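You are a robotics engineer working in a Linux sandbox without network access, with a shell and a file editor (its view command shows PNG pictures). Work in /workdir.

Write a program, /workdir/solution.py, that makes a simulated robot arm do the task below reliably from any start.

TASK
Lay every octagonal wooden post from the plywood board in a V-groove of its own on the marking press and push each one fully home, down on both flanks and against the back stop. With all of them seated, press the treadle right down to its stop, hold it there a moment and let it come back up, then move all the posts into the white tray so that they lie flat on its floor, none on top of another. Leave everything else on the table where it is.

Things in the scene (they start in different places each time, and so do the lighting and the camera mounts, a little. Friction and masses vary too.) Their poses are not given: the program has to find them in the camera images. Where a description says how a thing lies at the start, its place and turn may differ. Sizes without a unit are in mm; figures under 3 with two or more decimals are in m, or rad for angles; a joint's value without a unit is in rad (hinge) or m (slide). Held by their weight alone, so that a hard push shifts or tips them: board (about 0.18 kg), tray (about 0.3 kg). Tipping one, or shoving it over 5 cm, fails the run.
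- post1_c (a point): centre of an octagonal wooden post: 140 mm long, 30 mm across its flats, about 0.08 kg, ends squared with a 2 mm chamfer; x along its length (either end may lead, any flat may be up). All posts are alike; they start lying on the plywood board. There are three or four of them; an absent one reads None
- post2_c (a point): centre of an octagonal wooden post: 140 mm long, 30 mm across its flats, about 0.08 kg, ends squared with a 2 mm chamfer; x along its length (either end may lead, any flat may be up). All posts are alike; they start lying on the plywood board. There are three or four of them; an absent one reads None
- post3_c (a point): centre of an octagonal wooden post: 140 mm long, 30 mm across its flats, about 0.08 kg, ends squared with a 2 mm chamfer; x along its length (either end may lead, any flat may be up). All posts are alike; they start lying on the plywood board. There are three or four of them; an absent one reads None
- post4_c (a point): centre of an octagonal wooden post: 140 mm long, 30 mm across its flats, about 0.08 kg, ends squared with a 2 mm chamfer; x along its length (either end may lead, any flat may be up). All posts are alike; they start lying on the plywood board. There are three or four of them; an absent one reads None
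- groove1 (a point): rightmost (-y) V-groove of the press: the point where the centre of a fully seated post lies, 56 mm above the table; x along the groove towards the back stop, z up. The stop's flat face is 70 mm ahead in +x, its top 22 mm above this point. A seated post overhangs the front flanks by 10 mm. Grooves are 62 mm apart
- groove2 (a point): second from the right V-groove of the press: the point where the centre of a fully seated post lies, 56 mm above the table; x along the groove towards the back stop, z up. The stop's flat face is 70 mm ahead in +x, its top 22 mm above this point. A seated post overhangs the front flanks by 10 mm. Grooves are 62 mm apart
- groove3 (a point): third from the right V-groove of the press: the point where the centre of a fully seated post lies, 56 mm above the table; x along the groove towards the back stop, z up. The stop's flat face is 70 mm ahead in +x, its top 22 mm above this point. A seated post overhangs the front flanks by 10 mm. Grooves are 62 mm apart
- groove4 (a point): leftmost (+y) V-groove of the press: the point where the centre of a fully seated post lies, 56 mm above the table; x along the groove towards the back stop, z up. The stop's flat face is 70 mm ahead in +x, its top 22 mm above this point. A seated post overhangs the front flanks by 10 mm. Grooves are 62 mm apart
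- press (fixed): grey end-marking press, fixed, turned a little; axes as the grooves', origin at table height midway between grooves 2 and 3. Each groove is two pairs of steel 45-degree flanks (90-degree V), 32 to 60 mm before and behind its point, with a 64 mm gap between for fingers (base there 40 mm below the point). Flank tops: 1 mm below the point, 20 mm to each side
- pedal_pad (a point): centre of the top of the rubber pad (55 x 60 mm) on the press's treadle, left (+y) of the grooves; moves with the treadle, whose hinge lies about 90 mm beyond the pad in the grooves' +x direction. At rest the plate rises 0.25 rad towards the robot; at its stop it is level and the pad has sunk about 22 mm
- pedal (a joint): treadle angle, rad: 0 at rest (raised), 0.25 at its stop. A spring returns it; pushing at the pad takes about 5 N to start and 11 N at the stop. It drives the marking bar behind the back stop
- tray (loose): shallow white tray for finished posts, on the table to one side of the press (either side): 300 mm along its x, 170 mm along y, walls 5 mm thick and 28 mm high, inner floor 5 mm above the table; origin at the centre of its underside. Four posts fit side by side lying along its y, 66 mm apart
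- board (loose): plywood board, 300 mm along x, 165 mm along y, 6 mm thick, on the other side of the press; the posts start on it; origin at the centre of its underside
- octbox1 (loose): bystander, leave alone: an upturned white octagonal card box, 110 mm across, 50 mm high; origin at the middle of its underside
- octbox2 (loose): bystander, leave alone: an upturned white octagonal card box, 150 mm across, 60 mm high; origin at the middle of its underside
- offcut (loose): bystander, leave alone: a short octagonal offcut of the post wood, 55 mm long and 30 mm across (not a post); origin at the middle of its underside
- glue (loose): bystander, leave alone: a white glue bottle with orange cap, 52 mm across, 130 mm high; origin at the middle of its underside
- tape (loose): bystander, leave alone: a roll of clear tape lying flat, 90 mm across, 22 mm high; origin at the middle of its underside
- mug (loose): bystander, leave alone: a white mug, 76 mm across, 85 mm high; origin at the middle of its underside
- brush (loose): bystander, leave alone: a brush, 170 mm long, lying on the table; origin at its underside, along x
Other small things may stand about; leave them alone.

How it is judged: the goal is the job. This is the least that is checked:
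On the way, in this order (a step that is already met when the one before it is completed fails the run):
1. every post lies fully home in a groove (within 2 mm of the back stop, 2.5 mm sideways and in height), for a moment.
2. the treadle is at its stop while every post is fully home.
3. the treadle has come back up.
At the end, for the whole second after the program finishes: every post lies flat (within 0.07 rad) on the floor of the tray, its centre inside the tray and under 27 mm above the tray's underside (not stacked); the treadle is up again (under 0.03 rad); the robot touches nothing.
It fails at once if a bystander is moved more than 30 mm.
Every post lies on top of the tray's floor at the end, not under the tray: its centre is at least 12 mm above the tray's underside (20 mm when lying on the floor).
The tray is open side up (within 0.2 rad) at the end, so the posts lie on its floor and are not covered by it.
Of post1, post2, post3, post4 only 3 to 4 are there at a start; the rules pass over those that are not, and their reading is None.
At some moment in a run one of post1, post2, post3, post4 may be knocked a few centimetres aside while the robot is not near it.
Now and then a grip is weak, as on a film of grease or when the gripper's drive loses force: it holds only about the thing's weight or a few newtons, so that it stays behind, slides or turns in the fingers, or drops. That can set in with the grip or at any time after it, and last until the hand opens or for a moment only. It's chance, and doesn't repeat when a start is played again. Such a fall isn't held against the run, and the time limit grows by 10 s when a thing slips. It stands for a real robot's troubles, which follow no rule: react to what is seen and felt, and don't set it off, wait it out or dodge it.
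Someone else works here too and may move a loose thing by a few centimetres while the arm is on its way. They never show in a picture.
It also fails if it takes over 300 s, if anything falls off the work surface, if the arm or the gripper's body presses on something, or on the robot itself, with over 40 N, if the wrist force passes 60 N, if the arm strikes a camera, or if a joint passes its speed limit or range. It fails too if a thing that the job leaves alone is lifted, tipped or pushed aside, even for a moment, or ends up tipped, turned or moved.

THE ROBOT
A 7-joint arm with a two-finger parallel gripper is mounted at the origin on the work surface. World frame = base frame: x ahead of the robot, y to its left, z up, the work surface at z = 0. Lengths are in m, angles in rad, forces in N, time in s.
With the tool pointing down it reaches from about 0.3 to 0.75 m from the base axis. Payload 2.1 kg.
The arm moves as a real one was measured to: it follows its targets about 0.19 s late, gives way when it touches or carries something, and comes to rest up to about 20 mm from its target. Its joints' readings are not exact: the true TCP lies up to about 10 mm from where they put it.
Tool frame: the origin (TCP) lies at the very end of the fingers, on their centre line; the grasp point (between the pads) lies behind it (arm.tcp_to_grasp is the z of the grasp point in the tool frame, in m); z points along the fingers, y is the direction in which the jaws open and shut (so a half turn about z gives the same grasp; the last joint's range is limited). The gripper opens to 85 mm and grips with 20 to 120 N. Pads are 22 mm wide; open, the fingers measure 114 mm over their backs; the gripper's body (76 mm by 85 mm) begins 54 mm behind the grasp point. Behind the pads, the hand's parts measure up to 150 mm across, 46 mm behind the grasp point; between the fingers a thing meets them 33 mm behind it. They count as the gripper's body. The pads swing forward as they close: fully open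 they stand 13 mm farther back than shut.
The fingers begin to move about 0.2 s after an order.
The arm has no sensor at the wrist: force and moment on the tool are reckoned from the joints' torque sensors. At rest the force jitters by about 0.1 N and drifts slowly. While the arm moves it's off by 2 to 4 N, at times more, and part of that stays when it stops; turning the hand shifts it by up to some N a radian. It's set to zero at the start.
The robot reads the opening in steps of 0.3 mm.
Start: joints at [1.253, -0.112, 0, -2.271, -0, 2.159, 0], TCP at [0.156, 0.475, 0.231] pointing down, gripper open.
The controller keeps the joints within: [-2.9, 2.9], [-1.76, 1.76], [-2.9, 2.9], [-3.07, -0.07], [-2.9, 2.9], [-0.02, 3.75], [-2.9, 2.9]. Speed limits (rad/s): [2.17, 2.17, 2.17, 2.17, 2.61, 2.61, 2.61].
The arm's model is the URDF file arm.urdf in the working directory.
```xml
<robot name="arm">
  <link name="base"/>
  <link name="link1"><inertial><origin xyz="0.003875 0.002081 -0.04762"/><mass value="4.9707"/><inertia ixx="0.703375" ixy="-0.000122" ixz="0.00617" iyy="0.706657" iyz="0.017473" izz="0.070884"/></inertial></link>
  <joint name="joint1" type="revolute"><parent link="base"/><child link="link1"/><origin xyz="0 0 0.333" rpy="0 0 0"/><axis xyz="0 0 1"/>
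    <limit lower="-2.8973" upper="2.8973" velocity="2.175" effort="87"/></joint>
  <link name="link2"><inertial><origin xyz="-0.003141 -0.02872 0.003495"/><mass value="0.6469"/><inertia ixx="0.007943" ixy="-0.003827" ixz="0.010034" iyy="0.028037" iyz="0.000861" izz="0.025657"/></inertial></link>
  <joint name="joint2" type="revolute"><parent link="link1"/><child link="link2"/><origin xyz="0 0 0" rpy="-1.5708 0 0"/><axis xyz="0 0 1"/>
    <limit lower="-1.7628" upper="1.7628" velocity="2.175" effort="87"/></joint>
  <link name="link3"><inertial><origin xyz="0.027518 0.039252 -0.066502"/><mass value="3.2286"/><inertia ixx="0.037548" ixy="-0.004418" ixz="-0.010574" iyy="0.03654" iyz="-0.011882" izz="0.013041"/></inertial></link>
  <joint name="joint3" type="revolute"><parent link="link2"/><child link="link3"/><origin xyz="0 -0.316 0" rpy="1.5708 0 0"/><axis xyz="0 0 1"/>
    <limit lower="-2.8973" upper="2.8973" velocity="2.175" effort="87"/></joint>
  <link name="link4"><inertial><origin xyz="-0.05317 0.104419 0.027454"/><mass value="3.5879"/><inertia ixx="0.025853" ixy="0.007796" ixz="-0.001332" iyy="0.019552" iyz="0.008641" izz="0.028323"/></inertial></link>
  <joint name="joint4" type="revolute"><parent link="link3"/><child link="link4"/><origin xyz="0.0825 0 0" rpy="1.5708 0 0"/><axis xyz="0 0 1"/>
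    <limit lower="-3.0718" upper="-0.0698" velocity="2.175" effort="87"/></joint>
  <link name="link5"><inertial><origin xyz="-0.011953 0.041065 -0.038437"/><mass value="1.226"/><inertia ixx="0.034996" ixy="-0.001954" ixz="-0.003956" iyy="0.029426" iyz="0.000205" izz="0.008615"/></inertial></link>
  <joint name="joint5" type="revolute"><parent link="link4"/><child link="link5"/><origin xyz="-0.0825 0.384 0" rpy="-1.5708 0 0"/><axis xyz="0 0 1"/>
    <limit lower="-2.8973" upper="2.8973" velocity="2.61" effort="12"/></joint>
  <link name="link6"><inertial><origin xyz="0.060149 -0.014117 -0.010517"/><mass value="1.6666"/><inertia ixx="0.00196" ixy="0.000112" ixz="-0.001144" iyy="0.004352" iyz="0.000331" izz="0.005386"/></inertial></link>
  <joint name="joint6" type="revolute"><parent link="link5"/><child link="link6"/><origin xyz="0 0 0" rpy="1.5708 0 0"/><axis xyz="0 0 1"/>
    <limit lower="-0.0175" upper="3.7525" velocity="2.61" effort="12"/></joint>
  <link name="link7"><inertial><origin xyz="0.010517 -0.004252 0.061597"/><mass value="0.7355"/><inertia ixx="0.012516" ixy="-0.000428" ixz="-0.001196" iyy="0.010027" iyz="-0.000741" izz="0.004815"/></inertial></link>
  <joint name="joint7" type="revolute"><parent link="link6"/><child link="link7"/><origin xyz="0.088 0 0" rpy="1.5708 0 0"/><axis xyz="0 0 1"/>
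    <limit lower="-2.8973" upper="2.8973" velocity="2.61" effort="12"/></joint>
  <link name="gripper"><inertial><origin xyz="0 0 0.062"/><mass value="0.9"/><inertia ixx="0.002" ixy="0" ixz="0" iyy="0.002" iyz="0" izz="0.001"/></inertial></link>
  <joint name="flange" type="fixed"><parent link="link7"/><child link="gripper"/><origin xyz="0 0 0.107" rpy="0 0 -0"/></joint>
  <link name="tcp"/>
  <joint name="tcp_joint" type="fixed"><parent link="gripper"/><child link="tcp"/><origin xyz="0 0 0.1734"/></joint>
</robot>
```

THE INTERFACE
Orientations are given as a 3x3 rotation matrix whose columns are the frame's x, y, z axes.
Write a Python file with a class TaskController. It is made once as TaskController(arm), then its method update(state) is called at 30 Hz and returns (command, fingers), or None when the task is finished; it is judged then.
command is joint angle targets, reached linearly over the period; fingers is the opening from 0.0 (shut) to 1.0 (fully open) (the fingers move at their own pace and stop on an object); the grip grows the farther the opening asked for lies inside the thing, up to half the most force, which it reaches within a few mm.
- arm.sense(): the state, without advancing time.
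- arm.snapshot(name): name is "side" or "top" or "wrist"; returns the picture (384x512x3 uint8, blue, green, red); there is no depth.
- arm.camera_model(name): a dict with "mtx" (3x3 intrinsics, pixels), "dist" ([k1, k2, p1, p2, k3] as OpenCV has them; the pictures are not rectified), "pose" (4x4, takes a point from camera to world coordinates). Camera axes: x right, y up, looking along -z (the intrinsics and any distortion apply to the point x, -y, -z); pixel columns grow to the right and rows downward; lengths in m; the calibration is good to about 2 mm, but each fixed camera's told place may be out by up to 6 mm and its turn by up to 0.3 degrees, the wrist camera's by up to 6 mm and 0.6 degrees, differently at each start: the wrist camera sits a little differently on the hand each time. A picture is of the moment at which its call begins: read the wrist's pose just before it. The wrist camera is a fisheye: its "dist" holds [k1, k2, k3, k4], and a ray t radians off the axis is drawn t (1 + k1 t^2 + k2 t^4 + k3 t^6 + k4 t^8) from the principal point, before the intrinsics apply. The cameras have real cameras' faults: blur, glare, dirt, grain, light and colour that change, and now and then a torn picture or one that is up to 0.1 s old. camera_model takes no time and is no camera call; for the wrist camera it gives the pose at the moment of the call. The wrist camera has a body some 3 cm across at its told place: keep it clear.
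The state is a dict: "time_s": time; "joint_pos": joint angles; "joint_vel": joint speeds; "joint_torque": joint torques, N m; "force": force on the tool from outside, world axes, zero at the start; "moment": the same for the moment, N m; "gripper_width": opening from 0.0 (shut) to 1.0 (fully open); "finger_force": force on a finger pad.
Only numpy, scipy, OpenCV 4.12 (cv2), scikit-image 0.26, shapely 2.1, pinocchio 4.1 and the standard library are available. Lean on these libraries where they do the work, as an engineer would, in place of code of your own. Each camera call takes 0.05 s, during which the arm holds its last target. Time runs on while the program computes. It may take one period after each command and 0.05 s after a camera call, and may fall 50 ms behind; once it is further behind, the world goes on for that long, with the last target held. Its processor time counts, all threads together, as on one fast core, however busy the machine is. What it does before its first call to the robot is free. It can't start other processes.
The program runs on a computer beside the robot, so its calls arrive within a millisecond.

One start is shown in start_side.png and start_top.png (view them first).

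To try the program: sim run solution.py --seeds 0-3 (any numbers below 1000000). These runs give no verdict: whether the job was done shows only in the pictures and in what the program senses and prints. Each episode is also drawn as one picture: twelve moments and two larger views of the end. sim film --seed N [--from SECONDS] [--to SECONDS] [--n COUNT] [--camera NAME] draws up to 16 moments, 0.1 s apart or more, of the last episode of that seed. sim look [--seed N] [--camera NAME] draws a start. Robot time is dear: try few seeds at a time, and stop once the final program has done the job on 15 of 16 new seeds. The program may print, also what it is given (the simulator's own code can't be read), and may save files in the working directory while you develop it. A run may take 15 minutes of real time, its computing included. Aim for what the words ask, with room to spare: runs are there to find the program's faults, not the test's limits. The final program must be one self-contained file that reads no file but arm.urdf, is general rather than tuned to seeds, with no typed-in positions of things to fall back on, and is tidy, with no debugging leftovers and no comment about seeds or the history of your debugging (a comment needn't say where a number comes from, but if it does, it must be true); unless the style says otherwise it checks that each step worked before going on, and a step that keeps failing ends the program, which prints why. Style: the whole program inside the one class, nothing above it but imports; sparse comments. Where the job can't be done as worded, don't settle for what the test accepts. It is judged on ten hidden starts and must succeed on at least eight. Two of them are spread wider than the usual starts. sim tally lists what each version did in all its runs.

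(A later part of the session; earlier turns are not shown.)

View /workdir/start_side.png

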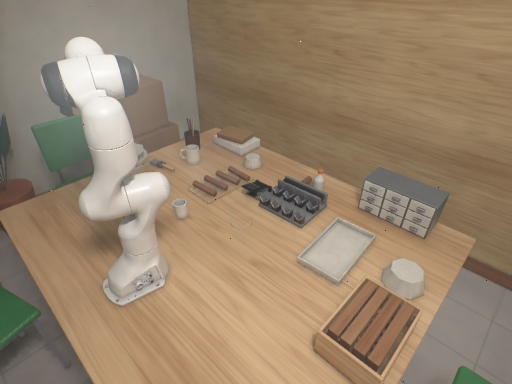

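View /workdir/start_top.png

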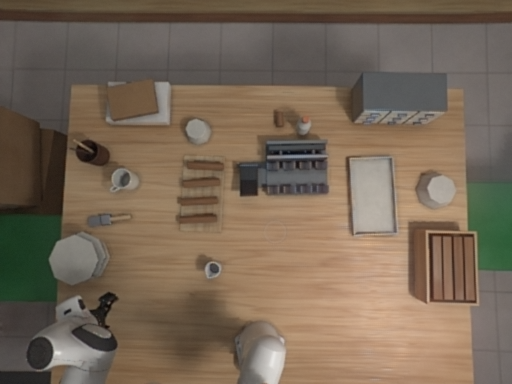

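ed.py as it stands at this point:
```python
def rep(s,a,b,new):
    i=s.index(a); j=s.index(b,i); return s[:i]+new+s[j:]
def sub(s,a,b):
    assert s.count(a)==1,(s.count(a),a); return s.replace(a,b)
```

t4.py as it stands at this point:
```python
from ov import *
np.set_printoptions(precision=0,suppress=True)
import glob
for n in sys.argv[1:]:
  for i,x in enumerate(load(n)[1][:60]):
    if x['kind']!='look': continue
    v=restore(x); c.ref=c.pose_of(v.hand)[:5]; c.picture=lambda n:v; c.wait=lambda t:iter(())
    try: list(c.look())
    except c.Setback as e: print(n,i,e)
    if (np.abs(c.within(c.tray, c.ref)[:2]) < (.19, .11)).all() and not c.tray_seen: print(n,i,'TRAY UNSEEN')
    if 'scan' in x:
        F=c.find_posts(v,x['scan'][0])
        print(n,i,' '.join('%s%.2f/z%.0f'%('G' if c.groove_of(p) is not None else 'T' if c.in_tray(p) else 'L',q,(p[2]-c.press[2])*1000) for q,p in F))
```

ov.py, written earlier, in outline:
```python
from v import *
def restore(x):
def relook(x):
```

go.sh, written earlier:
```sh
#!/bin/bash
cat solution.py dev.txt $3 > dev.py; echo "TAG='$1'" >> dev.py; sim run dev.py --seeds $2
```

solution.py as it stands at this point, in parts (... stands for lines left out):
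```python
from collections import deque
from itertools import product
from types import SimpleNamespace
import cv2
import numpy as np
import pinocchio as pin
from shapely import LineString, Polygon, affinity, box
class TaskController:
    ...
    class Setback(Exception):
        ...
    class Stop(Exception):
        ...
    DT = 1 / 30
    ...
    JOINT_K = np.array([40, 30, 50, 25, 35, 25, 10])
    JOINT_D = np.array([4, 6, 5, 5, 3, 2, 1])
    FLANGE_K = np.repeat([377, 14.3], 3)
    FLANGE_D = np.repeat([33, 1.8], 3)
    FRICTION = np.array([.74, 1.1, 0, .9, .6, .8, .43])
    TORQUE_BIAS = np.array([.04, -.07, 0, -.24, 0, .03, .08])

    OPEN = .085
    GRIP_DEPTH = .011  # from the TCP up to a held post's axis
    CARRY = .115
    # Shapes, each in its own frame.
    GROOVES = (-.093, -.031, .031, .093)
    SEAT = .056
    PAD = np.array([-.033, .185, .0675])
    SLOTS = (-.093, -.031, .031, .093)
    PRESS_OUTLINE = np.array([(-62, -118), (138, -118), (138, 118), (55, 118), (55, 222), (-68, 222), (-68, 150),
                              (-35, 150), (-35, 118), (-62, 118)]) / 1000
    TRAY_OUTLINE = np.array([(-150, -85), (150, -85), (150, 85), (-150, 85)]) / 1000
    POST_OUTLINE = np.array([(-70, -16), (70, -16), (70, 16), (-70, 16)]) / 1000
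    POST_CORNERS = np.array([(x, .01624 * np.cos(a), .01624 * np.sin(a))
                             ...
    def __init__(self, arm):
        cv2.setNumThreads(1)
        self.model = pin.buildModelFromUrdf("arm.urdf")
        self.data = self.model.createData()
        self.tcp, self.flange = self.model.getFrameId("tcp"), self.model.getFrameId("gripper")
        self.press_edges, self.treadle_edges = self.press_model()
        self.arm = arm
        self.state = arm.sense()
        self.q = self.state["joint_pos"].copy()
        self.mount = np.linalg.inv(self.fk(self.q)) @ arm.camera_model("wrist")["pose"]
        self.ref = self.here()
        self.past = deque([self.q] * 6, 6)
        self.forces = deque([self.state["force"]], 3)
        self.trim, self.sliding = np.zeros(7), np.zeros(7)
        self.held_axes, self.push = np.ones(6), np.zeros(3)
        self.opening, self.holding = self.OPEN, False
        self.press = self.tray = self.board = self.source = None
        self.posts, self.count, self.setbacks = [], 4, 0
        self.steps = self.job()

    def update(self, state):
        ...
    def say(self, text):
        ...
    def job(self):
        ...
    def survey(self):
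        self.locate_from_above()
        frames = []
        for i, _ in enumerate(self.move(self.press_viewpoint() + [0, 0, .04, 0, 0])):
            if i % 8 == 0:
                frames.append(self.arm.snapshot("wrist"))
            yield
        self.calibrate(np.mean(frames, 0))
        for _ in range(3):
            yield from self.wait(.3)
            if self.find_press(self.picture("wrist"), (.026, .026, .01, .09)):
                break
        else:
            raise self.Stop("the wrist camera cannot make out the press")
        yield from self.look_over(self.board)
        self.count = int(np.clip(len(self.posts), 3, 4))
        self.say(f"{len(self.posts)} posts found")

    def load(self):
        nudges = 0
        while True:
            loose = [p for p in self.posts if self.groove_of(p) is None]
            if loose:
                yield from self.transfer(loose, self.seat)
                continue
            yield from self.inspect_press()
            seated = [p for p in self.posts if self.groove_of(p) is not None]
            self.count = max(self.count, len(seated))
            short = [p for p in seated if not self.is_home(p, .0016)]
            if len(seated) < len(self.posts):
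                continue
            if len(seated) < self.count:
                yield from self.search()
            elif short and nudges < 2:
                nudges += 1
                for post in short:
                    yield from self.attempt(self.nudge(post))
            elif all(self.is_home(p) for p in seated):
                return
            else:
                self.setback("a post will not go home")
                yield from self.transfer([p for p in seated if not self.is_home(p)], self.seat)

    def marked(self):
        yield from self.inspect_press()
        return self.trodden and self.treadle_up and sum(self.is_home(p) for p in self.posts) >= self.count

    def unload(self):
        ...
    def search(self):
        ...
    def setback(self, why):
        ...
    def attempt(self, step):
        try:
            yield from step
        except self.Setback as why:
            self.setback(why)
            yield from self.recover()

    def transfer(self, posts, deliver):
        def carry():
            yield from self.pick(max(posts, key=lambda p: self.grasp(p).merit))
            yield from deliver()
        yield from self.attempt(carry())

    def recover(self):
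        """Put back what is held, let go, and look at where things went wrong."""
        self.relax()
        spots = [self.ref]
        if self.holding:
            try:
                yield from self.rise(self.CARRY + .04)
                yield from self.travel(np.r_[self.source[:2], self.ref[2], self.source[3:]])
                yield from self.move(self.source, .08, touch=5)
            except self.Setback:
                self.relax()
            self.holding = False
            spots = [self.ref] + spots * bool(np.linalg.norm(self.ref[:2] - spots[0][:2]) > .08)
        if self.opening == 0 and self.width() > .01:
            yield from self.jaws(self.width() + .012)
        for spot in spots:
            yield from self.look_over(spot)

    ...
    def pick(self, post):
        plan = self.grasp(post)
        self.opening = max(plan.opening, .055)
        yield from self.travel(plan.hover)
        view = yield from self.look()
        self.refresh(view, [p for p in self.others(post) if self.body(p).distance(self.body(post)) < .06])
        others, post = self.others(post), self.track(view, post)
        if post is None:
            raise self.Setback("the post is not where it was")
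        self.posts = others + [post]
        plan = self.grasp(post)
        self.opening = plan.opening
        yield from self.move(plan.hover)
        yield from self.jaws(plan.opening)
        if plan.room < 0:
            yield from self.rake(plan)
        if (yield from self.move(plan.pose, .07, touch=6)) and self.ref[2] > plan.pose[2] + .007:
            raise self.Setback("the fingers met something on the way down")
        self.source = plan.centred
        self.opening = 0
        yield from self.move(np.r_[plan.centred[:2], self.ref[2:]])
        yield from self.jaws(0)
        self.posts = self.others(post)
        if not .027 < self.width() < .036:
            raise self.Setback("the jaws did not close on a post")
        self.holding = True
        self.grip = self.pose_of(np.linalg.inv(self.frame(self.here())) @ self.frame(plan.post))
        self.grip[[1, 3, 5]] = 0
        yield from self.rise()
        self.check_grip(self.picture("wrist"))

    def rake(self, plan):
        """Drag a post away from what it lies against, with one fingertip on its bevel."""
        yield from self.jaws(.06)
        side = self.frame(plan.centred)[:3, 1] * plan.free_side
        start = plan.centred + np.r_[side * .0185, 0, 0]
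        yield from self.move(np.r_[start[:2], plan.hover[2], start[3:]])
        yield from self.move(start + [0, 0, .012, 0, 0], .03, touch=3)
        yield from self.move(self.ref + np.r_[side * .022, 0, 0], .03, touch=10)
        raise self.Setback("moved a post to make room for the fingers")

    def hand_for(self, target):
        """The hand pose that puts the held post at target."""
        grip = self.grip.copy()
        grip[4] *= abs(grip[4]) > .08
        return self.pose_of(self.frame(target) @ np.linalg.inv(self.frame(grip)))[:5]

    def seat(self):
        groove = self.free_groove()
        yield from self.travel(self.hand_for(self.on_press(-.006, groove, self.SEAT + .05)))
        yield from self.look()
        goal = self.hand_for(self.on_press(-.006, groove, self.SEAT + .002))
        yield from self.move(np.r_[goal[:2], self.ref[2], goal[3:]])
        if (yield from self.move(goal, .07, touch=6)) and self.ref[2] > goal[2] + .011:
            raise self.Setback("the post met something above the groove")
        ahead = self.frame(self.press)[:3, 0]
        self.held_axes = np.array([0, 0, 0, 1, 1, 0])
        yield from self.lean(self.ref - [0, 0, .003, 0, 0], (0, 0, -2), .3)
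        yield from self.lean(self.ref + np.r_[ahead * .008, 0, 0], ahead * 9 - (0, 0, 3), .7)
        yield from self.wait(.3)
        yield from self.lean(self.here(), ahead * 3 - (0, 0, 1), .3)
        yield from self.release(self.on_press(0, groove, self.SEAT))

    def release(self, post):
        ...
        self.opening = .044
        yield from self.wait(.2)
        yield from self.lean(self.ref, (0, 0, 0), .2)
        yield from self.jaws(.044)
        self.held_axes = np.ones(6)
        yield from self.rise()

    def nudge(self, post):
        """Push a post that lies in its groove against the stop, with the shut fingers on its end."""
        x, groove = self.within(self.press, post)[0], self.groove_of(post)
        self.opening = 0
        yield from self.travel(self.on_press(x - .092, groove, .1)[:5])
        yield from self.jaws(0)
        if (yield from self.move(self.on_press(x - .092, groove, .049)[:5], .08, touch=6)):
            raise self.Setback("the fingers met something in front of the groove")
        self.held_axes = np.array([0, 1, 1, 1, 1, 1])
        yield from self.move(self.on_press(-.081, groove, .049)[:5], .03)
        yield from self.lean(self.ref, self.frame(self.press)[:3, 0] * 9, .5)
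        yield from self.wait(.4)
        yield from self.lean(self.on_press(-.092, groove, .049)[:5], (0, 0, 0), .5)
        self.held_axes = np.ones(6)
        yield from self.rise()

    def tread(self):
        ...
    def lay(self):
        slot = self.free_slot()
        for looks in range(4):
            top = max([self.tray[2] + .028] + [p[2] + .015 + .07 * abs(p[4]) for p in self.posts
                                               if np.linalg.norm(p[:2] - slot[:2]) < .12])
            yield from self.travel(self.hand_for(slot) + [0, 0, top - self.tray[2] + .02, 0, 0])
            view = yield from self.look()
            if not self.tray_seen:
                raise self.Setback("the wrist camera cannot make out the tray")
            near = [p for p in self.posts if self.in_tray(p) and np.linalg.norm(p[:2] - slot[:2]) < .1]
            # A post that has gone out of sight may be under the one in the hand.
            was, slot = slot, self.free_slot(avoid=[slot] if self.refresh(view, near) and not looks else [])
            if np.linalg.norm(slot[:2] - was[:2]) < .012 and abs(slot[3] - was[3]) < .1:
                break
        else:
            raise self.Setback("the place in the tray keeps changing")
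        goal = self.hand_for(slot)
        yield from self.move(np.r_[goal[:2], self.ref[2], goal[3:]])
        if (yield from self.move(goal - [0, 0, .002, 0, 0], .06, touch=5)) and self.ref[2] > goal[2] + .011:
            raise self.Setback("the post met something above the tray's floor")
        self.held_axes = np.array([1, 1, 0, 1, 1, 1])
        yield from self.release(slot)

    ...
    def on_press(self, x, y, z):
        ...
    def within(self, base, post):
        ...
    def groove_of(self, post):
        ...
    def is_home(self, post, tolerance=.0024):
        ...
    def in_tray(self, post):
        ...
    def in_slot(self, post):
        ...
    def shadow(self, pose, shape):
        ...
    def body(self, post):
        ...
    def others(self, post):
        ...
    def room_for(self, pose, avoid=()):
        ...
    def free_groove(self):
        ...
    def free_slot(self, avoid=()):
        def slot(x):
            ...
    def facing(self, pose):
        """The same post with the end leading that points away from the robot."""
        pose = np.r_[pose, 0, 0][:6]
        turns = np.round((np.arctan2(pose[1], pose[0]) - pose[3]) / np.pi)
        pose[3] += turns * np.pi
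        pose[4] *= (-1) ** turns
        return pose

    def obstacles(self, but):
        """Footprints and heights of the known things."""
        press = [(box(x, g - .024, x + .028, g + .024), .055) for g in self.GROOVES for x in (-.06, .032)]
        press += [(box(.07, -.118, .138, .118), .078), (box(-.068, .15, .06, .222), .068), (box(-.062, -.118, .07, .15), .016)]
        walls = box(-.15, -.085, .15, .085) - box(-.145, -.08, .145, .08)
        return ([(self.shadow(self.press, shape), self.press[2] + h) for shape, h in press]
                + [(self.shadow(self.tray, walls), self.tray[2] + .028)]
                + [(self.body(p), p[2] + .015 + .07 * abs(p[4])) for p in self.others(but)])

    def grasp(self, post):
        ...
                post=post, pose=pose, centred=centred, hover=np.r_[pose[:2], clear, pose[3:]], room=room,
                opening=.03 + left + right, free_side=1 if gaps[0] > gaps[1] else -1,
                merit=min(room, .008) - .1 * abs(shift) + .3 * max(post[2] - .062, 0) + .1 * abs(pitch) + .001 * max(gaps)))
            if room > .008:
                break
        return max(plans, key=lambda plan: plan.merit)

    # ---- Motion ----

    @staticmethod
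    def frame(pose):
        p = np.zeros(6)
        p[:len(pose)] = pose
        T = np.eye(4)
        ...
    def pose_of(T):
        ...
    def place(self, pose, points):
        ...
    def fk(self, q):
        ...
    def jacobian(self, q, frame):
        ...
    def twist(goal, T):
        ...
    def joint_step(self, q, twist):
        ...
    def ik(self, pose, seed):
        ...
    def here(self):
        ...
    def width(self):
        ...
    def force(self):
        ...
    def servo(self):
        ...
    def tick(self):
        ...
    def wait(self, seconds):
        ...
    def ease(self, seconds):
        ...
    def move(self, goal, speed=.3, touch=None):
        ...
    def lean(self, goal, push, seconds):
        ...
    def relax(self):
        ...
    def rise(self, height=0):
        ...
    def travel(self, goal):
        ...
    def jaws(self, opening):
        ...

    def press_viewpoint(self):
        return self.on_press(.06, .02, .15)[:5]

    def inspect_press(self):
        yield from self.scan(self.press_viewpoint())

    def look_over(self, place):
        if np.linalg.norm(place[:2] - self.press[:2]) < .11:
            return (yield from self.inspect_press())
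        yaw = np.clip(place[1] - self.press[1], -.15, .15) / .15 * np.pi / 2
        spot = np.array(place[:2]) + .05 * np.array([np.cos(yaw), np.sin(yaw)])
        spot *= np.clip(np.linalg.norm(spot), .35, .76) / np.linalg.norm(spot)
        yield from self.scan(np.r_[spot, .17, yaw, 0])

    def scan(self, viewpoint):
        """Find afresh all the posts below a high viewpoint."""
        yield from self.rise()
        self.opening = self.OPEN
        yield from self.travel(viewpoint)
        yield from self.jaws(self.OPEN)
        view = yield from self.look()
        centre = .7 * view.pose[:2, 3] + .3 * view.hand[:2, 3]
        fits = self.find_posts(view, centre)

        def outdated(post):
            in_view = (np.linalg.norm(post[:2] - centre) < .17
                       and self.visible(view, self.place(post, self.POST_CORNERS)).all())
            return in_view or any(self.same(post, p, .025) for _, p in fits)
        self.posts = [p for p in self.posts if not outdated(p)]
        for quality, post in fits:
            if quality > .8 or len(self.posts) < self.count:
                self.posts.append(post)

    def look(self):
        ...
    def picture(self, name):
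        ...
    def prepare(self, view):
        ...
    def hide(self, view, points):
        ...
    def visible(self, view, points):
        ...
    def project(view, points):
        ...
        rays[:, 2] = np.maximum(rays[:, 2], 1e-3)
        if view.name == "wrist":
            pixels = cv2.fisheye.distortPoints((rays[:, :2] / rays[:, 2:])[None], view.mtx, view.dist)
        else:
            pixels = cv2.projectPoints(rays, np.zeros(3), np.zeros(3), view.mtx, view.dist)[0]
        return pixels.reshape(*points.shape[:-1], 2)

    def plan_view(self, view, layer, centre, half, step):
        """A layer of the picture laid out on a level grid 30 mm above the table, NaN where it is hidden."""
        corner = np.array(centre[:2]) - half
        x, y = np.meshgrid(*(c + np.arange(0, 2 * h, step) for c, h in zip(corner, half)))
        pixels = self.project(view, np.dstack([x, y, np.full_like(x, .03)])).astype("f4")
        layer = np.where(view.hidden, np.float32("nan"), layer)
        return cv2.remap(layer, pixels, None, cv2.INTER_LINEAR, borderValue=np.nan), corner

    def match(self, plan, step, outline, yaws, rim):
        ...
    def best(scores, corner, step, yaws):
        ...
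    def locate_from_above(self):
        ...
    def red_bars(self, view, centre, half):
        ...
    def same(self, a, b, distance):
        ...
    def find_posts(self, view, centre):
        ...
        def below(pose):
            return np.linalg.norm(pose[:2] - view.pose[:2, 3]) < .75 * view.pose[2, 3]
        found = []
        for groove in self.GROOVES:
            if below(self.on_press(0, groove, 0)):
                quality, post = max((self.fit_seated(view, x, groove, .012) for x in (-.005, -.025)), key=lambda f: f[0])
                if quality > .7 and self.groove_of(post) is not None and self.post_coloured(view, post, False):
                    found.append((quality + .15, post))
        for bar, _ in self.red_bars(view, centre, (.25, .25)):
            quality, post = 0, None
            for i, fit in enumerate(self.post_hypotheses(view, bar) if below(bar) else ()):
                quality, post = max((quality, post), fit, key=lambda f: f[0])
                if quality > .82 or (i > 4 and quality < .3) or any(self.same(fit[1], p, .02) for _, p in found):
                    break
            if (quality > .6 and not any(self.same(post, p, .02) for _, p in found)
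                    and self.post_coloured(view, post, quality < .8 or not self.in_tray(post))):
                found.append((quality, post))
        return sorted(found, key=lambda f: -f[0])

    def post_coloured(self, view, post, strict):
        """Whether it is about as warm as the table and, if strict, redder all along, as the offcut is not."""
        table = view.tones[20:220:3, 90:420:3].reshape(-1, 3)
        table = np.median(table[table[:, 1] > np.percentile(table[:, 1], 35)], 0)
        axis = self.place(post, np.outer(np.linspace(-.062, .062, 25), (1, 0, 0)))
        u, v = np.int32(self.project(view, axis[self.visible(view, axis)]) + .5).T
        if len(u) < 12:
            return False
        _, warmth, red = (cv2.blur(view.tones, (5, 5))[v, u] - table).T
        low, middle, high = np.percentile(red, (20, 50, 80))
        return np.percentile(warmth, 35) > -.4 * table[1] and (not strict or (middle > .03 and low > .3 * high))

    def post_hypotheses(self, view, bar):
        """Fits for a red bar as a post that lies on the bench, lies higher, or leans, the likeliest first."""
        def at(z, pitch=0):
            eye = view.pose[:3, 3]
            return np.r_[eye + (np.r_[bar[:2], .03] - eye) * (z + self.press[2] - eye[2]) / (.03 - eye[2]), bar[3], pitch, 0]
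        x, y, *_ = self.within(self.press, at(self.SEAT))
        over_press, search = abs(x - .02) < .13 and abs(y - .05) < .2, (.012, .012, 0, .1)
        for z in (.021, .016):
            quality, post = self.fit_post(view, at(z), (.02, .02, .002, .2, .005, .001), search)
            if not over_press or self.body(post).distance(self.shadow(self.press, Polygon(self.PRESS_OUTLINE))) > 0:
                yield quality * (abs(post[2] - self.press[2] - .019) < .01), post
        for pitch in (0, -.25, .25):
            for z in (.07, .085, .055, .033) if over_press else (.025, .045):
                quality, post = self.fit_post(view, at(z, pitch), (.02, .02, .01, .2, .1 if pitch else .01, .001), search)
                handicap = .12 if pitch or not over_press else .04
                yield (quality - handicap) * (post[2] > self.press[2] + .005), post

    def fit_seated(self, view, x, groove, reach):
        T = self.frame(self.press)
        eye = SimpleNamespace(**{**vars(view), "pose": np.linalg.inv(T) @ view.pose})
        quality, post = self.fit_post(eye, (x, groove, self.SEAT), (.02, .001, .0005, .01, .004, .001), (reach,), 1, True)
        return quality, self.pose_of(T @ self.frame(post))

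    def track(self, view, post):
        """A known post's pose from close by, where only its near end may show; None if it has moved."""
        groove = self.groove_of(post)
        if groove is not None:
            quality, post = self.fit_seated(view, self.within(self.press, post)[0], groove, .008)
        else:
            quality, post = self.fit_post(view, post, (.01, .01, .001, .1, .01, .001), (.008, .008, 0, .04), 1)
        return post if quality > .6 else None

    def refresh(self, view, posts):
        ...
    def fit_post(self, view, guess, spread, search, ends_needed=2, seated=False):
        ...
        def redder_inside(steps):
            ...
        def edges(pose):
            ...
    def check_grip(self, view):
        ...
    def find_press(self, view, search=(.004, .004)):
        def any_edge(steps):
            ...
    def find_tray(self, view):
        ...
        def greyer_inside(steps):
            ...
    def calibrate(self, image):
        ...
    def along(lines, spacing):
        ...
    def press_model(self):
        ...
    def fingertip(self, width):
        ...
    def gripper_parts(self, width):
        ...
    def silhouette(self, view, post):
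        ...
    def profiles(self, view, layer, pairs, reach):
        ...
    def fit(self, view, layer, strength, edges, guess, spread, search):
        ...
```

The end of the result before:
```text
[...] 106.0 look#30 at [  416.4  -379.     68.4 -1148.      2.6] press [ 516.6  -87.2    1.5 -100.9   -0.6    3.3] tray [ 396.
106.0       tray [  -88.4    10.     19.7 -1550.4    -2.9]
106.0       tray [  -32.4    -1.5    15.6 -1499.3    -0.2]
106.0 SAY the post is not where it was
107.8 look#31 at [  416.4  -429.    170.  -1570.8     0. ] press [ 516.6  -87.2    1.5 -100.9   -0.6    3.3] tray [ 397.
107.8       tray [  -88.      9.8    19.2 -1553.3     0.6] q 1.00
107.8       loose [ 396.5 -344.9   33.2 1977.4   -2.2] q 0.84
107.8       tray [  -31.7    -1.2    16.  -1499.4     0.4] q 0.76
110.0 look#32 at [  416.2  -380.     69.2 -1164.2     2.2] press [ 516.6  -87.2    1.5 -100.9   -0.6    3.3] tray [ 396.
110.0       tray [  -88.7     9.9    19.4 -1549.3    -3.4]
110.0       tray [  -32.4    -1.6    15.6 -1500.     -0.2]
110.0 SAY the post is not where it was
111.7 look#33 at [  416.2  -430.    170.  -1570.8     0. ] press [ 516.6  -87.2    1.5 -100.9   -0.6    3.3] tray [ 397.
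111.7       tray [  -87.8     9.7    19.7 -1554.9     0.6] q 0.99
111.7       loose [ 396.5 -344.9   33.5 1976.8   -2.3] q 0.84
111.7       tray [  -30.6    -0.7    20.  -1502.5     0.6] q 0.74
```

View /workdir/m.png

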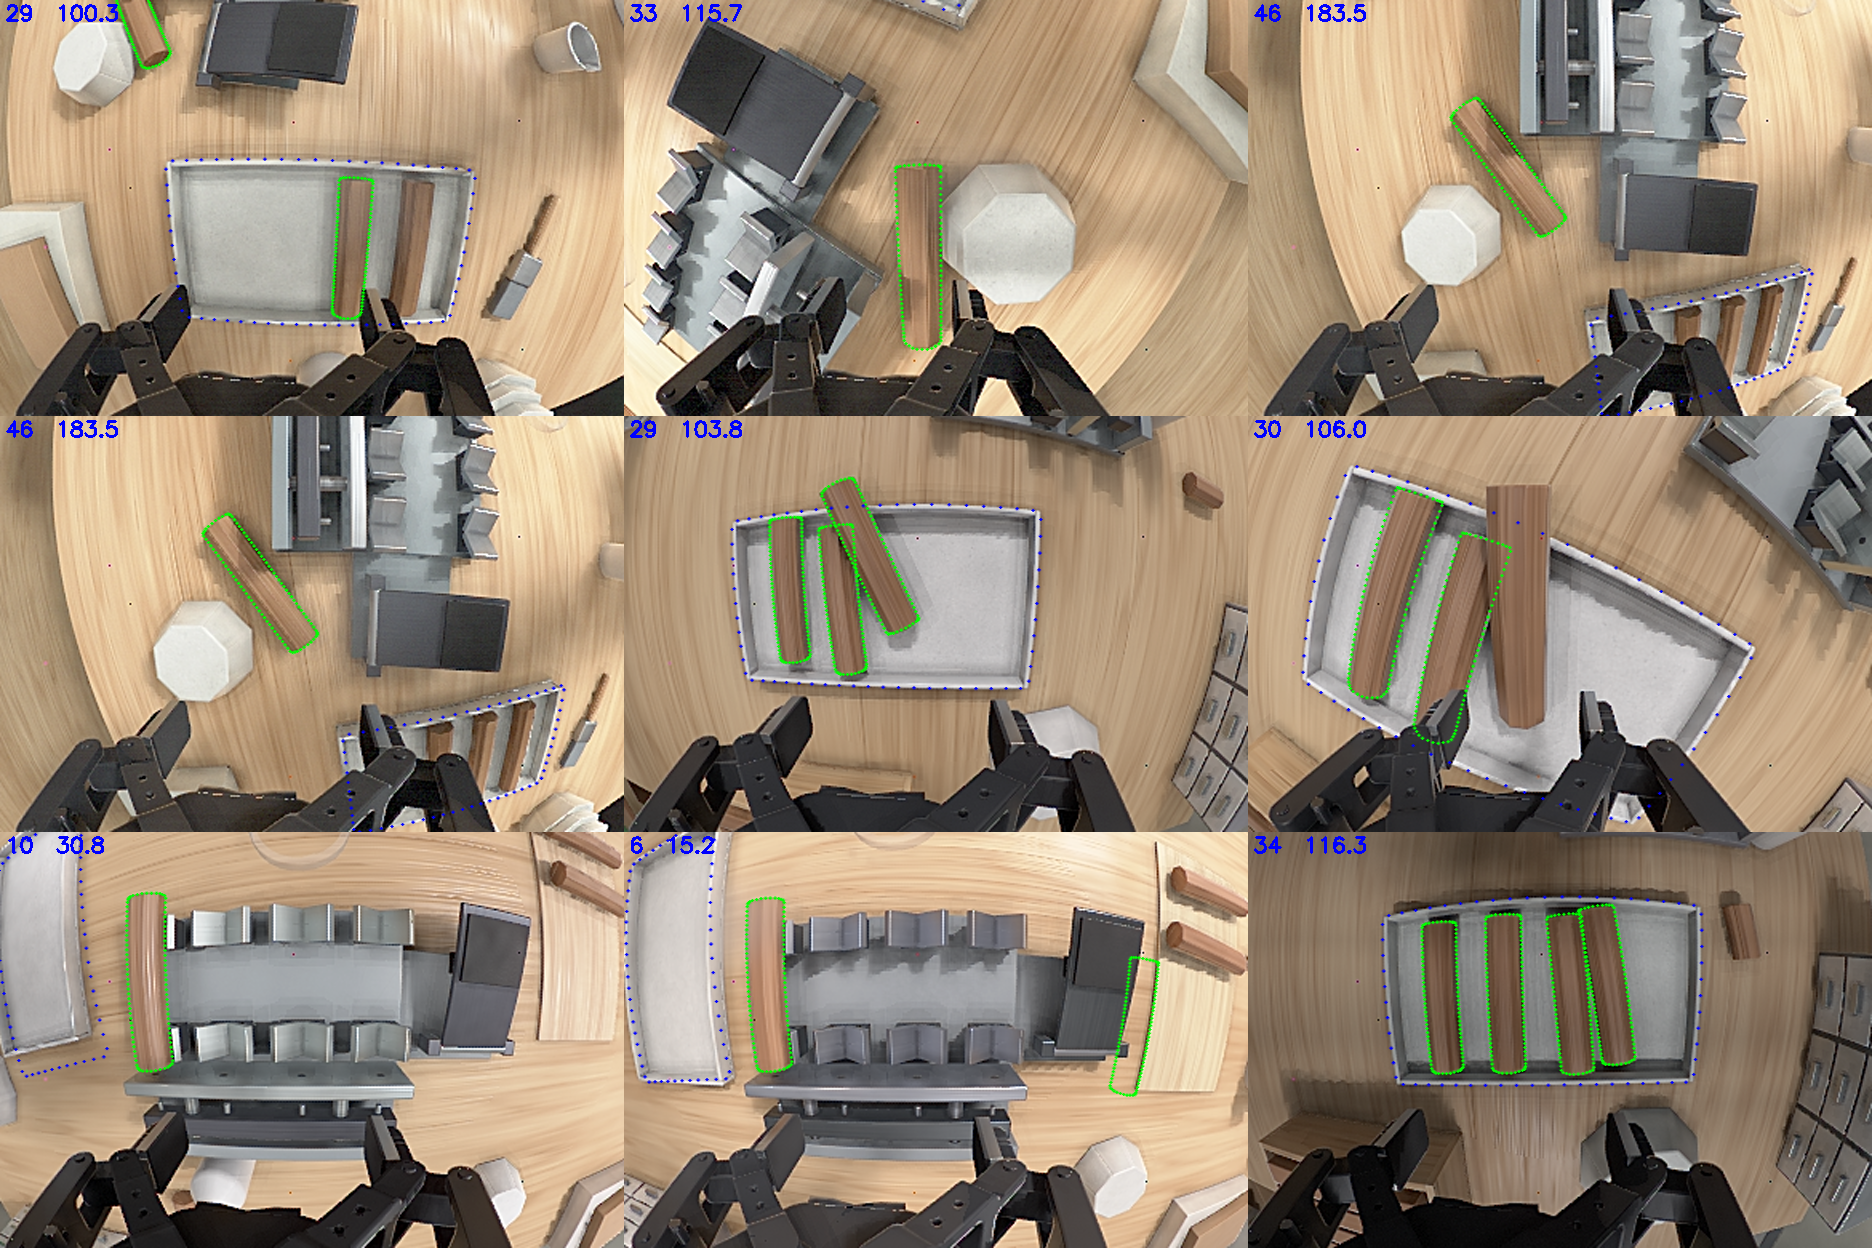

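```bash
cd /workdir; python3 - <<'E'
from ed import *
s=open('solution.py').read()
# counting
s=sub(s,"self.posts, self.count, self.setbacks = [], 4, 0","self.posts, self.clutter, self.failed_grasps = [], [], []\n        self.count, self.setbacks = 3, 0\n        self.tray_seen = self.trodden = self.treadle_up = False")
s=sub(s,"self.press = self.tray = self.board = self.source = None","self.press = self.tray = self.board = self.source = self.grip = None")
s=sub(s,'''        yield from self.look_over(self.board)
        self.count = int(np.clip(len(self.posts), 3, 4))
''','''        self.count = int(np.clip((yield from self.look_over(self.board, 4)), 3, 4))
''')
s=sub(s,"        nudges = 0\n","        nudges, board_checked = 0, self.count == 4\n")
s=sub(s,'''                continue
            yield from self.inspect_press()
            seated =''','''                continue
            if not board_checked:
                board_checked = True
                yield from self.look_over(self.board, 4)
                continue
            yield from self.inspect_press()
            seated =''')
s=sub(s,"def look_over(self, place):","def look_over(self, place, expected=0):")
s=sub(s,"        yield from self.scan(np.r_[spot, .17, yaw, 0])","        return (yield from self.scan(np.r_[spot, .17, yaw, 0], expected))")
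s=sub(s,"        yield from self.scan(self.press_viewpoint())","        return (yield from self.scan(self.press_viewpoint()))")
s=sub(s,'''    def scan(self, viewpoint):
        """Find afresh all the posts below a high viewpoint."""''','''    def scan(self, viewpoint, expected=0):
        """Find afresh the posts below a high viewpoint; doubtful ones count only while some are missing.
        Returns how many were seen clearly."""''')
s=sub(s,'''            if quality > .8 or len(self.posts) < self.count:
                self.posts.append(post)
''','''            if quality > .8 or (len(self.posts) < max(expected, self.count) and self.failures(post, .05) < 2):
                self.posts.append(post)
        self.clutter = self.find_clutter(view, centre)
        return sum(quality > .8 for quality, _ in fits)
''')
s=sub(s,"    def post_coloured(",'''    def find_clutter(self, view, centre):
        """Outlines of the white and grey things on the table other than the press and the tray."""
        step = .003
        warmth, corner = self.plan_view(view, view.tones[..., 1], centre, (.2, .2), step, self.press[2] + .005)
        grey = cv2.morphologyEx(np.uint8(warmth < .45 * self.table_tones(view)[1]), cv2.MORPH_OPEN, np.ones((5, 5)))
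        known = self.shadow(self.press, Polygon(self.PRESS_OUTLINE)) | self.shadow(self.tray, Polygon(self.TRAY_OUTLINE))
        blobs = [Polygon(corner + step * c[:, 0]).buffer(.002) for c in cv2.findContours(grey, cv2.RETR_EXTERNAL, cv2.CHAIN_APPROX_SIMPLE)[0]]
        blobs = [(blob - known.buffer(.02)).buffer(-.012).buffer(.012) for blob in blobs]
        return [blob for blob in blobs if not blob.is_empty]

    @staticmethod
    def table_tones(view):
        tones = view.tones[20:220:3, 90:420:3].reshape(-1, 3)
        return np.median(tones[tones[:, 1] > np.percentile(tones[:, 1], 35)], 0)

    def post_coloured(''')
s=rep(s,"        table = view.tones[20","        axis = self.place(post, np.outer(np.linspace(-.062","        table = self.table_tones(view)\n")
s=sub(s,"def post_coloured(self, view, post, strict):","def post_coloured(self, view, post, quality):")
s=sub(s,'"""Whether it is about as warm as the table and, if strict, redder all along, as the offcut is not."""','"""Whether it is redder than the table all along, as the offcut is not. A clear outline where a post belongs needs less."""')
s=rep(s,"        _, warmth, red = (cv2.blur","    def post_hypotheses",'''        light, warmth, red = (cv2.blur(view.tones, (5, 5))[v, u] - table).T
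        low, middle, high = np.percentile(red, (20, 50, 80))
        if np.percentile(warmth, 35) < -.4 * table[1]:
            return False
        if quality > .8 and (self.in_tray(post) or self.groove_of(post) is not None):
            return True
        return middle > .03 and low > .3 * high and (quality > .85 or np.percentile(light, 65) < -.06)

''')
s=sub(s,"self.post_coloured(view, post, False)","self.post_coloured(view, post, 1)")
s=sub(s,'''            if (quality > .6 and not any(self.same(post, p, .02) for _, p in found)
                    and self.post_coloured(view, post, quality < .8 or not self.in_tray(post))):''','''            if quality > .6 and not any(self.same(post, p, .02) for _, p in found) and self.post_coloured(view, post, quality):''')
s=sub(s,"centre, half, step):","centre, half, step, z=.03):")
s=sub(s,"np.full_like(x, .03)","np.full_like(x, z)")
s=sub(s,"on a level grid 30 mm above the table, NaN","on a level grid at height z, NaN")
# leaning posts
s=sub(s,"yield quality * (abs(post[2] - self.press[2] - .019) < .01), post","yield quality * (abs(post[2] - self.press[2] - .019) < .007), post")
s=rep(s,"        for pitch in (0, -.25, .25):\n","    def fit_seated",'''        for pitch in (0, -.25, .25):
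            for z in (.07, .085, .055, .033) if over_press else (.03, .05):
                quality, post = self.fit_leaning(view, at(z, pitch), search)
                yield (quality - .08) * (post[2] > self.press[2] + .005), post

    def fit_leaning(self, view, guess, search):
        spread = (.02, .02, .01, .2, .2, .001)
        return self.fit_post(view, self.fit_post(view, guess, spread, search)[1], spread, (.002, .002))

''')
s=sub(s,'''        return post if quality > .6 else None
''','''            if abs(post[2] - self.press[2] - .019) > .007 or abs(post[4]) > .03:
                quality, post = max((quality - .1, post), self.fit_leaning(view, post, (.008, .008, 0, .04)), key=lambda f: f[0])
        return post if quality > .6 else None
''')
# grasp planning
s=rep(s,"    def obstacles(","    # ---- Motion",'''    def stray(self, post):
        on_board = (np.abs(post[:2] - self.board[:2]) < (.17, .07)).all()
        return not on_board and self.groove_of(post) is None and not self.in_tray(post)

    def failures(self, pose, radius):
        return sum(np.linalg.norm(pose[:2] - spot[:2]) < radius for spot in self.failed_grasps)

    def obstacles(self, post):
        """Footprints and heights of the things round a post."""
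        press = [(box(x, g - .024, x + .028, g + .024), .055) for g in self.GROOVES for x in (-.06, .032)]
        press += [(box(.07, -.118, .138, .118), .078), (box(-.068, .15, -.005, .222), .07),
                  (box(-.005, .14, .06, .23), .052), (box(-.062, -.118, .07, .15), .016)]
        walls = box(-.15, -.085, .15, .085) - box(-.145, -.08, .145, .08)
        return ([(self.shadow(self.press, shape), self.press[2] + h) for shape, h in press]
                + [(self.shadow(self.tray, walls), self.tray[2] + .028)]
                + [(self.body(p), p[2] + .015 + .07 * abs(p[4])) for p in self.others(post)]
                + [(shape, .08) for shape in self.clutter if self.stray(post)])

    def grasp(self, post):
        """The place along a post, nearest its middle, at which both fingers have room and have not failed before."""
        things, post = self.obstacles(post), self.facing(post)
        pitch = np.clip(post[4], -.4, .4) * (abs(post[4]) > .06)
        plans = []
        for shift in (0, -.012, .012, -.026, .026, -.04, .04, -.055, .055):
            centre = self.place(post, np.array([shift, 0, 0]))
            centred = np.r_[self.place([*centre, post[3], pitch], np.array([0, 0, -self.GRIP_DEPTH])), post[3], pitch]
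            gaps = []
            for side in (1, -1):
                lane = self.shadow(centred, box(-.014, side * .0155, .014, side * .09))
                flank = self.shadow(centred, LineString([(-.014, side * .015), (.014, side * .015)]))
                gaps.append(min([.04] + [flank.distance(lane & shape) - np.interp(top - centred[2], *self.FINGER_THICKNESS)
                                         for shape, top in things if top > centred[2] + .002 and lane.intersects(shape)]))
            left, right = np.clip(np.array(gaps) / 2, .0015, .011)
            hand = self.shadow(centred, box(-.025, -.055, .025, .055))
            clear = max([post[2] + .036 + .07 * abs(pitch)] + [top + .015 for shape, top in things if hand.intersects(shape)])
            pose = centred + np.r_[self.frame(centred)[:3, 1] * (left - right) / 2, 0, 0]
            room = min(gaps) - .002
            merit = min(room, .008) - .1 * abs(shift) if room > 0 else .1 * (max(gaps) - abs(shift)) - .02
            merit += .1 * max(post[2] - .062, 0) + .02 * abs(pitch) - .012 * self.failures(centred, .008)
            plans.append(SimpleNamespace(post=post, pose=pose, centred=centred, hover=np.r_[pose[:2], clear, pose[3:]], room=room,
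                                         opening=.03 + left + right, free_side=1 if gaps[0] > gaps[1] else -1, merit=merit))
            if merit >= .008:
                break
        return max(plans, key=lambda plan: plan.merit)

''')
s=sub(s,"    CARRY = .115\n","    CARRY = .112\n    FINGER_THICKNESS = (.025, .035, .045, .065), (.009, .014, .026, .04)  # by height above the tip\n")
s=rep(s,"    def transfer(","    def recover",'''    def transfer(self, posts, deliver):
        def carry():
            post = max(posts, key=lambda p: self.grasp(p).merit)
            if self.stray(post):
                yield from self.look_over(post)
                post = min(self.posts, key=lambda p: np.linalg.norm(p[:2] - post[:2]), default=post)
                if not self.stray(post):
                    return
            yield from self.pick(post)
            yield from deliver()
        yield from self.attempt(carry())

''')
s=sub(s,'''        self.opening = max(plan.opening, .055)
''','''        self.opening = max(plan.opening, .055)
        self.failed_grasps.append(plan.centred)
''')
s=sub(s,"        self.holding = True\n","        self.holding = True\n        self.failed_grasps.pop()\n")
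s=sub(s,'''        yield from self.jaws(plan.opening)
        if plan.room < 0:
            yield from self.rake(plan)
''','''        if plan.room < 0:
            yield from self.rake(plan)
        yield from self.jaws(plan.opening)
''')
s=rep(s,"    def rake(","    def hand_for",'''    def rake(self, plan):
        """Roll a post away from what it lies against, with the shut fingers on its top."""
        yield from self.jaws(0)
        top = plan.centred + (0, 0, self.GRIP_DEPTH + .015, 0, 0)
        away = np.r_[self.frame(top)[:3, 1] * plan.free_side * .028, 0, 0]
        yield from self.move(np.r_[top[:2], plan.hover[2:]])
        if not (yield from self.move(top + (0, 0, .003, 0, 0), .05, touch=4)) or self.ref[2] < top[2] + .008:
            self.held_axes = np.array([1, 1, 0, 1, 1, 1])
            yield from self.lean(top - (0, 0, .002, 0, 0), (0, 0, -3), .5)
            yield from self.lean(self.ref + away, self.push, 1.5)
            yield from self.lean(self.ref + (0, 0, .015, 0, 0), (0, 0, 0), .5)
        raise self.Setback("a post had to be moved to make room for the fingers")

''')
s=sub(s,'''        goal = self.hand_for(self.on_press(-.006, groove, self.SEAT + .002))
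''','''        fingers_fit = abs(self.grip[0]) < .015  # else they would stand on the flanks: let go just above, and nudge later
        goal = self.hand_for(self.on_press(-.006, groove, self.SEAT + (.002 if fingers_fit else .013)))
''')
s=sub(s,'''        ahead = self.frame(self.press)[:3, 0]
        self.held_axes = np.array([0, 0, 0, 1, 1, 0])
        yield from self.lean(self.ref - [0, 0, .003, 0, 0], (0, 0, -2), .3)
        yield from self.lean(self.ref + np.r_[ahead * .008, 0, 0], ahead * 9 - (0, 0, 3), .7)
        yield from self.wait(.3)
        yield from self.lean(self.here(), ahead * 3 - (0, 0, 1), .3)
''','''        if fingers_fit:
            ahead = self.frame(self.press)[:3, 0]
            self.held_axes = np.array([0, 0, 0, 1, 1, 0])
            yield from self.lean(self.ref - [0, 0, .003, 0, 0], (0, 0, -2), .3)
            yield from self.lean(self.ref + np.r_[ahead * .008, 0, 0], ahead * 9 - (0, 0, 3), .7)
            yield from self.wait(.3)
            yield from self.lean(self.here(), ahead * 3 - (0, 0, 1), .3)
''')
s=sub(s,"goal[3:]])\n        if np.abs(goal - self.ref)","goal[3:]], .22 if self.holding else .3)\n        if np.abs(goal - self.ref)")
open('solution.py','w').write(s)
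d=open('dev.txt').read()
d=sub(d,"    def nudge(","    def grasp(s,p):\n        s.lastplan=super().grasp(p); return s.lastplan\n    def rake(s,p):\n        s.note('rake',p.centred*1000,p.room,p.free_side); yield from super().rake(p)\n    def nudge(")
open('dev.txt','w').write(d)
E
python3 t4.py g_0 g_1 g_2 g_3 f_5 2>&1 | grep -v -E '^\S+ \S+( [GTL](1\.[01].|0\.9.)/z(56|19|20|21|22))*$'
python3 - <<'E'
from ov import *
np.set_printoptions(precision=0,suppress=True)
sh=load('g_2')[1]
v=restore(sh[29]); c.find_tray(v); F=c.find_posts(v,sh[29]['scan'][0]); print([(q,p*1000) for q,p in F])
p=[p for q,p in F if not c.in_tray(p)][0]; v=restore(sh[30]); print(c.track(v,p)*1000)
sh=load('g_3')[1]
v=restore(sh[34]); F=c.find_posts(v,sh[34]['scan'][0]); c.clutter=c.find_clutter(v,sh[34]['scan'][0]); print([np.array(b.bounds)*1000 for b in c.clutter]); g=c.grasp(F[0][1]); print(g.centred*1000,g.post*1000,g.room,g.opening,g.hover*1000)
E
```

```text
g_0 6 G1.15/z56 L0.66/z15
g_0 27 T1.00/z21 T0.90/z21 T0.89/z21
g_1 33 T1.00/z21 T1.00/z21 T0.88/z21 T0.86/z23
g_2 29 T1.00/z20 L0.86/z33 T0.75/z17
g_2 31 T1.00/z20 L0.88/z32 T0.76/z16
g_2 33 T0.99/z20 L0.86/z32 T0.74/z20
g_2 35 T0.96/z20 L0.86/z32 T0.76/z16
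g_2 37 T0.99/z20 L0.86/z32 T0.80/z16
g_2 39 T1.00/z20 L0.86/z32 T0.76/z16
g_2 41 T1.00/z20 L0.86/z32 T0.72/z16
g_2 43 T1.00/z20 L0.86/z32 T0.73/z16
g_2 45 T1.00/z20 L0.86/z33 T0.74/z16
g_2 47 T1.00/z20 L0.87/z33 T0.74/z20
g_2 49 T0.99/z20 L0.86/z32 T0.70/z16
g_3 13 G1.15/z56 G1.15/z57 G1.14/z56
f_5 24 
f_5 39 
f_5 40 
f_5 42 
f_5 43 
f_5 45 
f_5 46 
[(np.float64(1.0), array([ 310., -374.,   22., 1572.,   -0.,   -0.])), (np.float64(0.8634285714285715), array([ 397., -346.,   34., 1958., -195.,    0.])), (np.float64(0.7496428571428572), array([ 365., -386.,   18., 1630.,    0.,    0.]))]
[ 396. -346.   32. 1966. -160.    0.]
[array([752., 163., 867., 269.]), array([503., 271., 531., 303.])]
[  736.   188.    11. -1132.    -0.] [  747.   165.    22. -1132.    -0.    -0.] -0.036478394643776044 0.041357275045847866 [  732.   186.    95. -1132.     0.]
```

```bash
cd /workdir; python3 - <<'E'
from ed import *
s=open('solution.py').read()
s=sub(s,"[(shape, .08) for","[(shape, .06) for")
s=sub(s,"else .1 * (max(gaps) - abs(shift)) - .02","else .3 * room + .1 * (max(gaps) - abs(shift)) - .02")
s=sub(s,"        if plan.room < 0:\n","        if plan.room < 0 and self.failures(post, .08) % 3:\n")
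open('solution.py','w').write(s)
E
cat > adj.txt <<'E'

Base3=TaskController
class TaskController(Base3):
    def survey(s):
        yield from super().survey()
        P=sorted(s.posts,key=lambda p:p[0]); s.opening=0
        for a,b in ((P[0],P[1]),(P[-1],P[-2])):
            a=s.facing(a); d=np.sign(b[0]-a[0]); L=abs(b[0]-a[0])-29
            st=np.r_[a[0]-d*.035,a[1],a[2]-.008,a[3],0]
            yield from s.travel(st); yield from s.move(st+[d*(L/1000*0+abs(b[0]-a[0])-.03+.013),0,0,0,0],.04); yield from s.move(s.ref-[d*.01,0,0,0,0]); yield from s.rise()
        s.say('TEST pushed together')
E
cat adj.txt drop.txt > both.txt; ./go.sh h 14-17 both.txt
```

```text
seed 14: ran (155.21 s, 6.58 s of it while the program computed)
  peaks (forces smoothed over 0.04 s; joint_speed as a share of its limit): {'wrist_N': 29.53, 'joint_speed': 0.53}; upsets: ['post3 knocked at 65.5 s']
  printed:
      5.4 s  3 posts found
     15.0 s  TEST pushed together
     21.1 s  a post had to be moved to make room for the fingers
     26.4 s  the fingers met something on the way down
     43.9 s  the fingers met something on the way down
     49.0 s  the fingers met something on the way down
     57.4 s  a post had to be moved to make room for the fingers
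     74.1 s  the post is not where it was
     82.7 s  TEST drop at [ 470.7   51.   112.9 -139.5    0. ]
     83.2 s  the post slipped from the fingers
     90.0 s  nudge [ -6.5 -93.1  56.   -1.6  -0.3   0. ]
     96.0 s  nudge [-6.  31.3 56.  -0.6 -0.  -0. ]
    108.2 s  treadle down 22.6 mm under 27.5 N, the last 7 N moved it 0.2 mm
    129.3 s  the post slipped from the fingers
    152.9 s  done: 3 posts marked and in the tray
    saved h_1
seed 15: ran (42.44 s, 2.02 s of it while the program computed)
  peaks (forces smoothed over 0.04 s; joint_speed as a share of its limit): {'wrist_N': 22.73, 'joint_speed': 0.53}
  printed:
      5.9 s  3 posts found
     17.3 s  TEST pushed together
     19.7 s  the post is not where it was
     25.2 s  the fingers met something on the way down
     30.5 s  the fingers met something on the way down
     35.6 s  the fingers met something on the way down
     40.9 s  the fingers met something on the way down
     41.0 s  stopped: the hand ran into something
    saved h_0
seed 16: ran (189.67 s, 7.39 s of it while the program computed)
  peaks (forces smoothed over 0.04 s; joint_speed as a share of its limit): {'wrist_N': 27.51, 'joint_speed': 0.52}; upsets: ['tray was moved 20 mm at 42.7 s']
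  printed:
      7.0 s  4 posts found
     17.0 s  TEST pushed together
     20.2 s  the fingers met something on the way down
     24.8 s  the post is not where it was
     33.9 s  a post had to be moved to make room for the fingers
     42.8 s  TEST drop at [ 609.6 -236.   114.4  -28.5    0. ]
     43.3 s  the post slipped from the fingers
     52.8 s  a post had to be moved to make room for the fingers
     58.6 s  the jaws did not close on a post
     79.3 s  a post had to be moved to make room for the fingers
    106.3 s  nudge [ -6.9 -93.5  56.   -0.8  -0.2   0. ]
    119.7 s  treadle down 23.3 mm under 26.7 N, the last 7 N moved it 0.3 mm
    140.8 s  the post slipped from the fingers
    159.1 s  TEST drop at [ 605.1 -122.8  116.  -314.6   -0. ]
    159.7 s  the post slipped from the fingers
    187.4 s  done: 4 posts marked and in the tray
    saved h_2
seed 17: ran (181.23 s, 17.37 s of it while the program computed)
  peaks (forces smoothed over 0.04 s; joint_speed as a share of its limit): {'wrist_N': 17.31, 'joint_speed': 0.55}; upsets: ['post3 knocked at 61.7 s']
  printed:
      5.8 s  3 posts found
     17.1 s  TEST pushed together
     23.2 s  a post had to be moved to make room for the fingers
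     43.7 s  a post had to be moved to make room for the fingers
     48.9 s  the fingers met something on the way down
     57.7 s  TEST drop at [ 551.5 -106.1   98.8  -85.2    0. ]
     58.3 s  the post slipped from the fingers
     80.6 s  the post is not where it was
     88.8 s  the post has turned in the fingers
    103.1 s  the post met something above the groove
    119.4 s  the post met something above the groove
    133.7 s  TEST drop at [ 544.9 -106.1  114.6  -77.9 -203.2]
    134.3 s  the post slipped from the fingers
    144.4 s  the hand ran into something
    155.9 s  the post is not where it was
    160.8 s  a post is missing
    165.3 s  a post is missing
    179.2 s  stopped: a place is out of reach
    saved h_3
seed 14 drawn, picture: /workdir/pics/film_27_14.png
seed 15 drawn, picture: /workdir/pics/film_27_15.png
seed 16 drawn, picture: /workdir/pics/film_27_16.png
seed 17 drawn, picture: /workdir/pics/film_27_17.png
4 run
```

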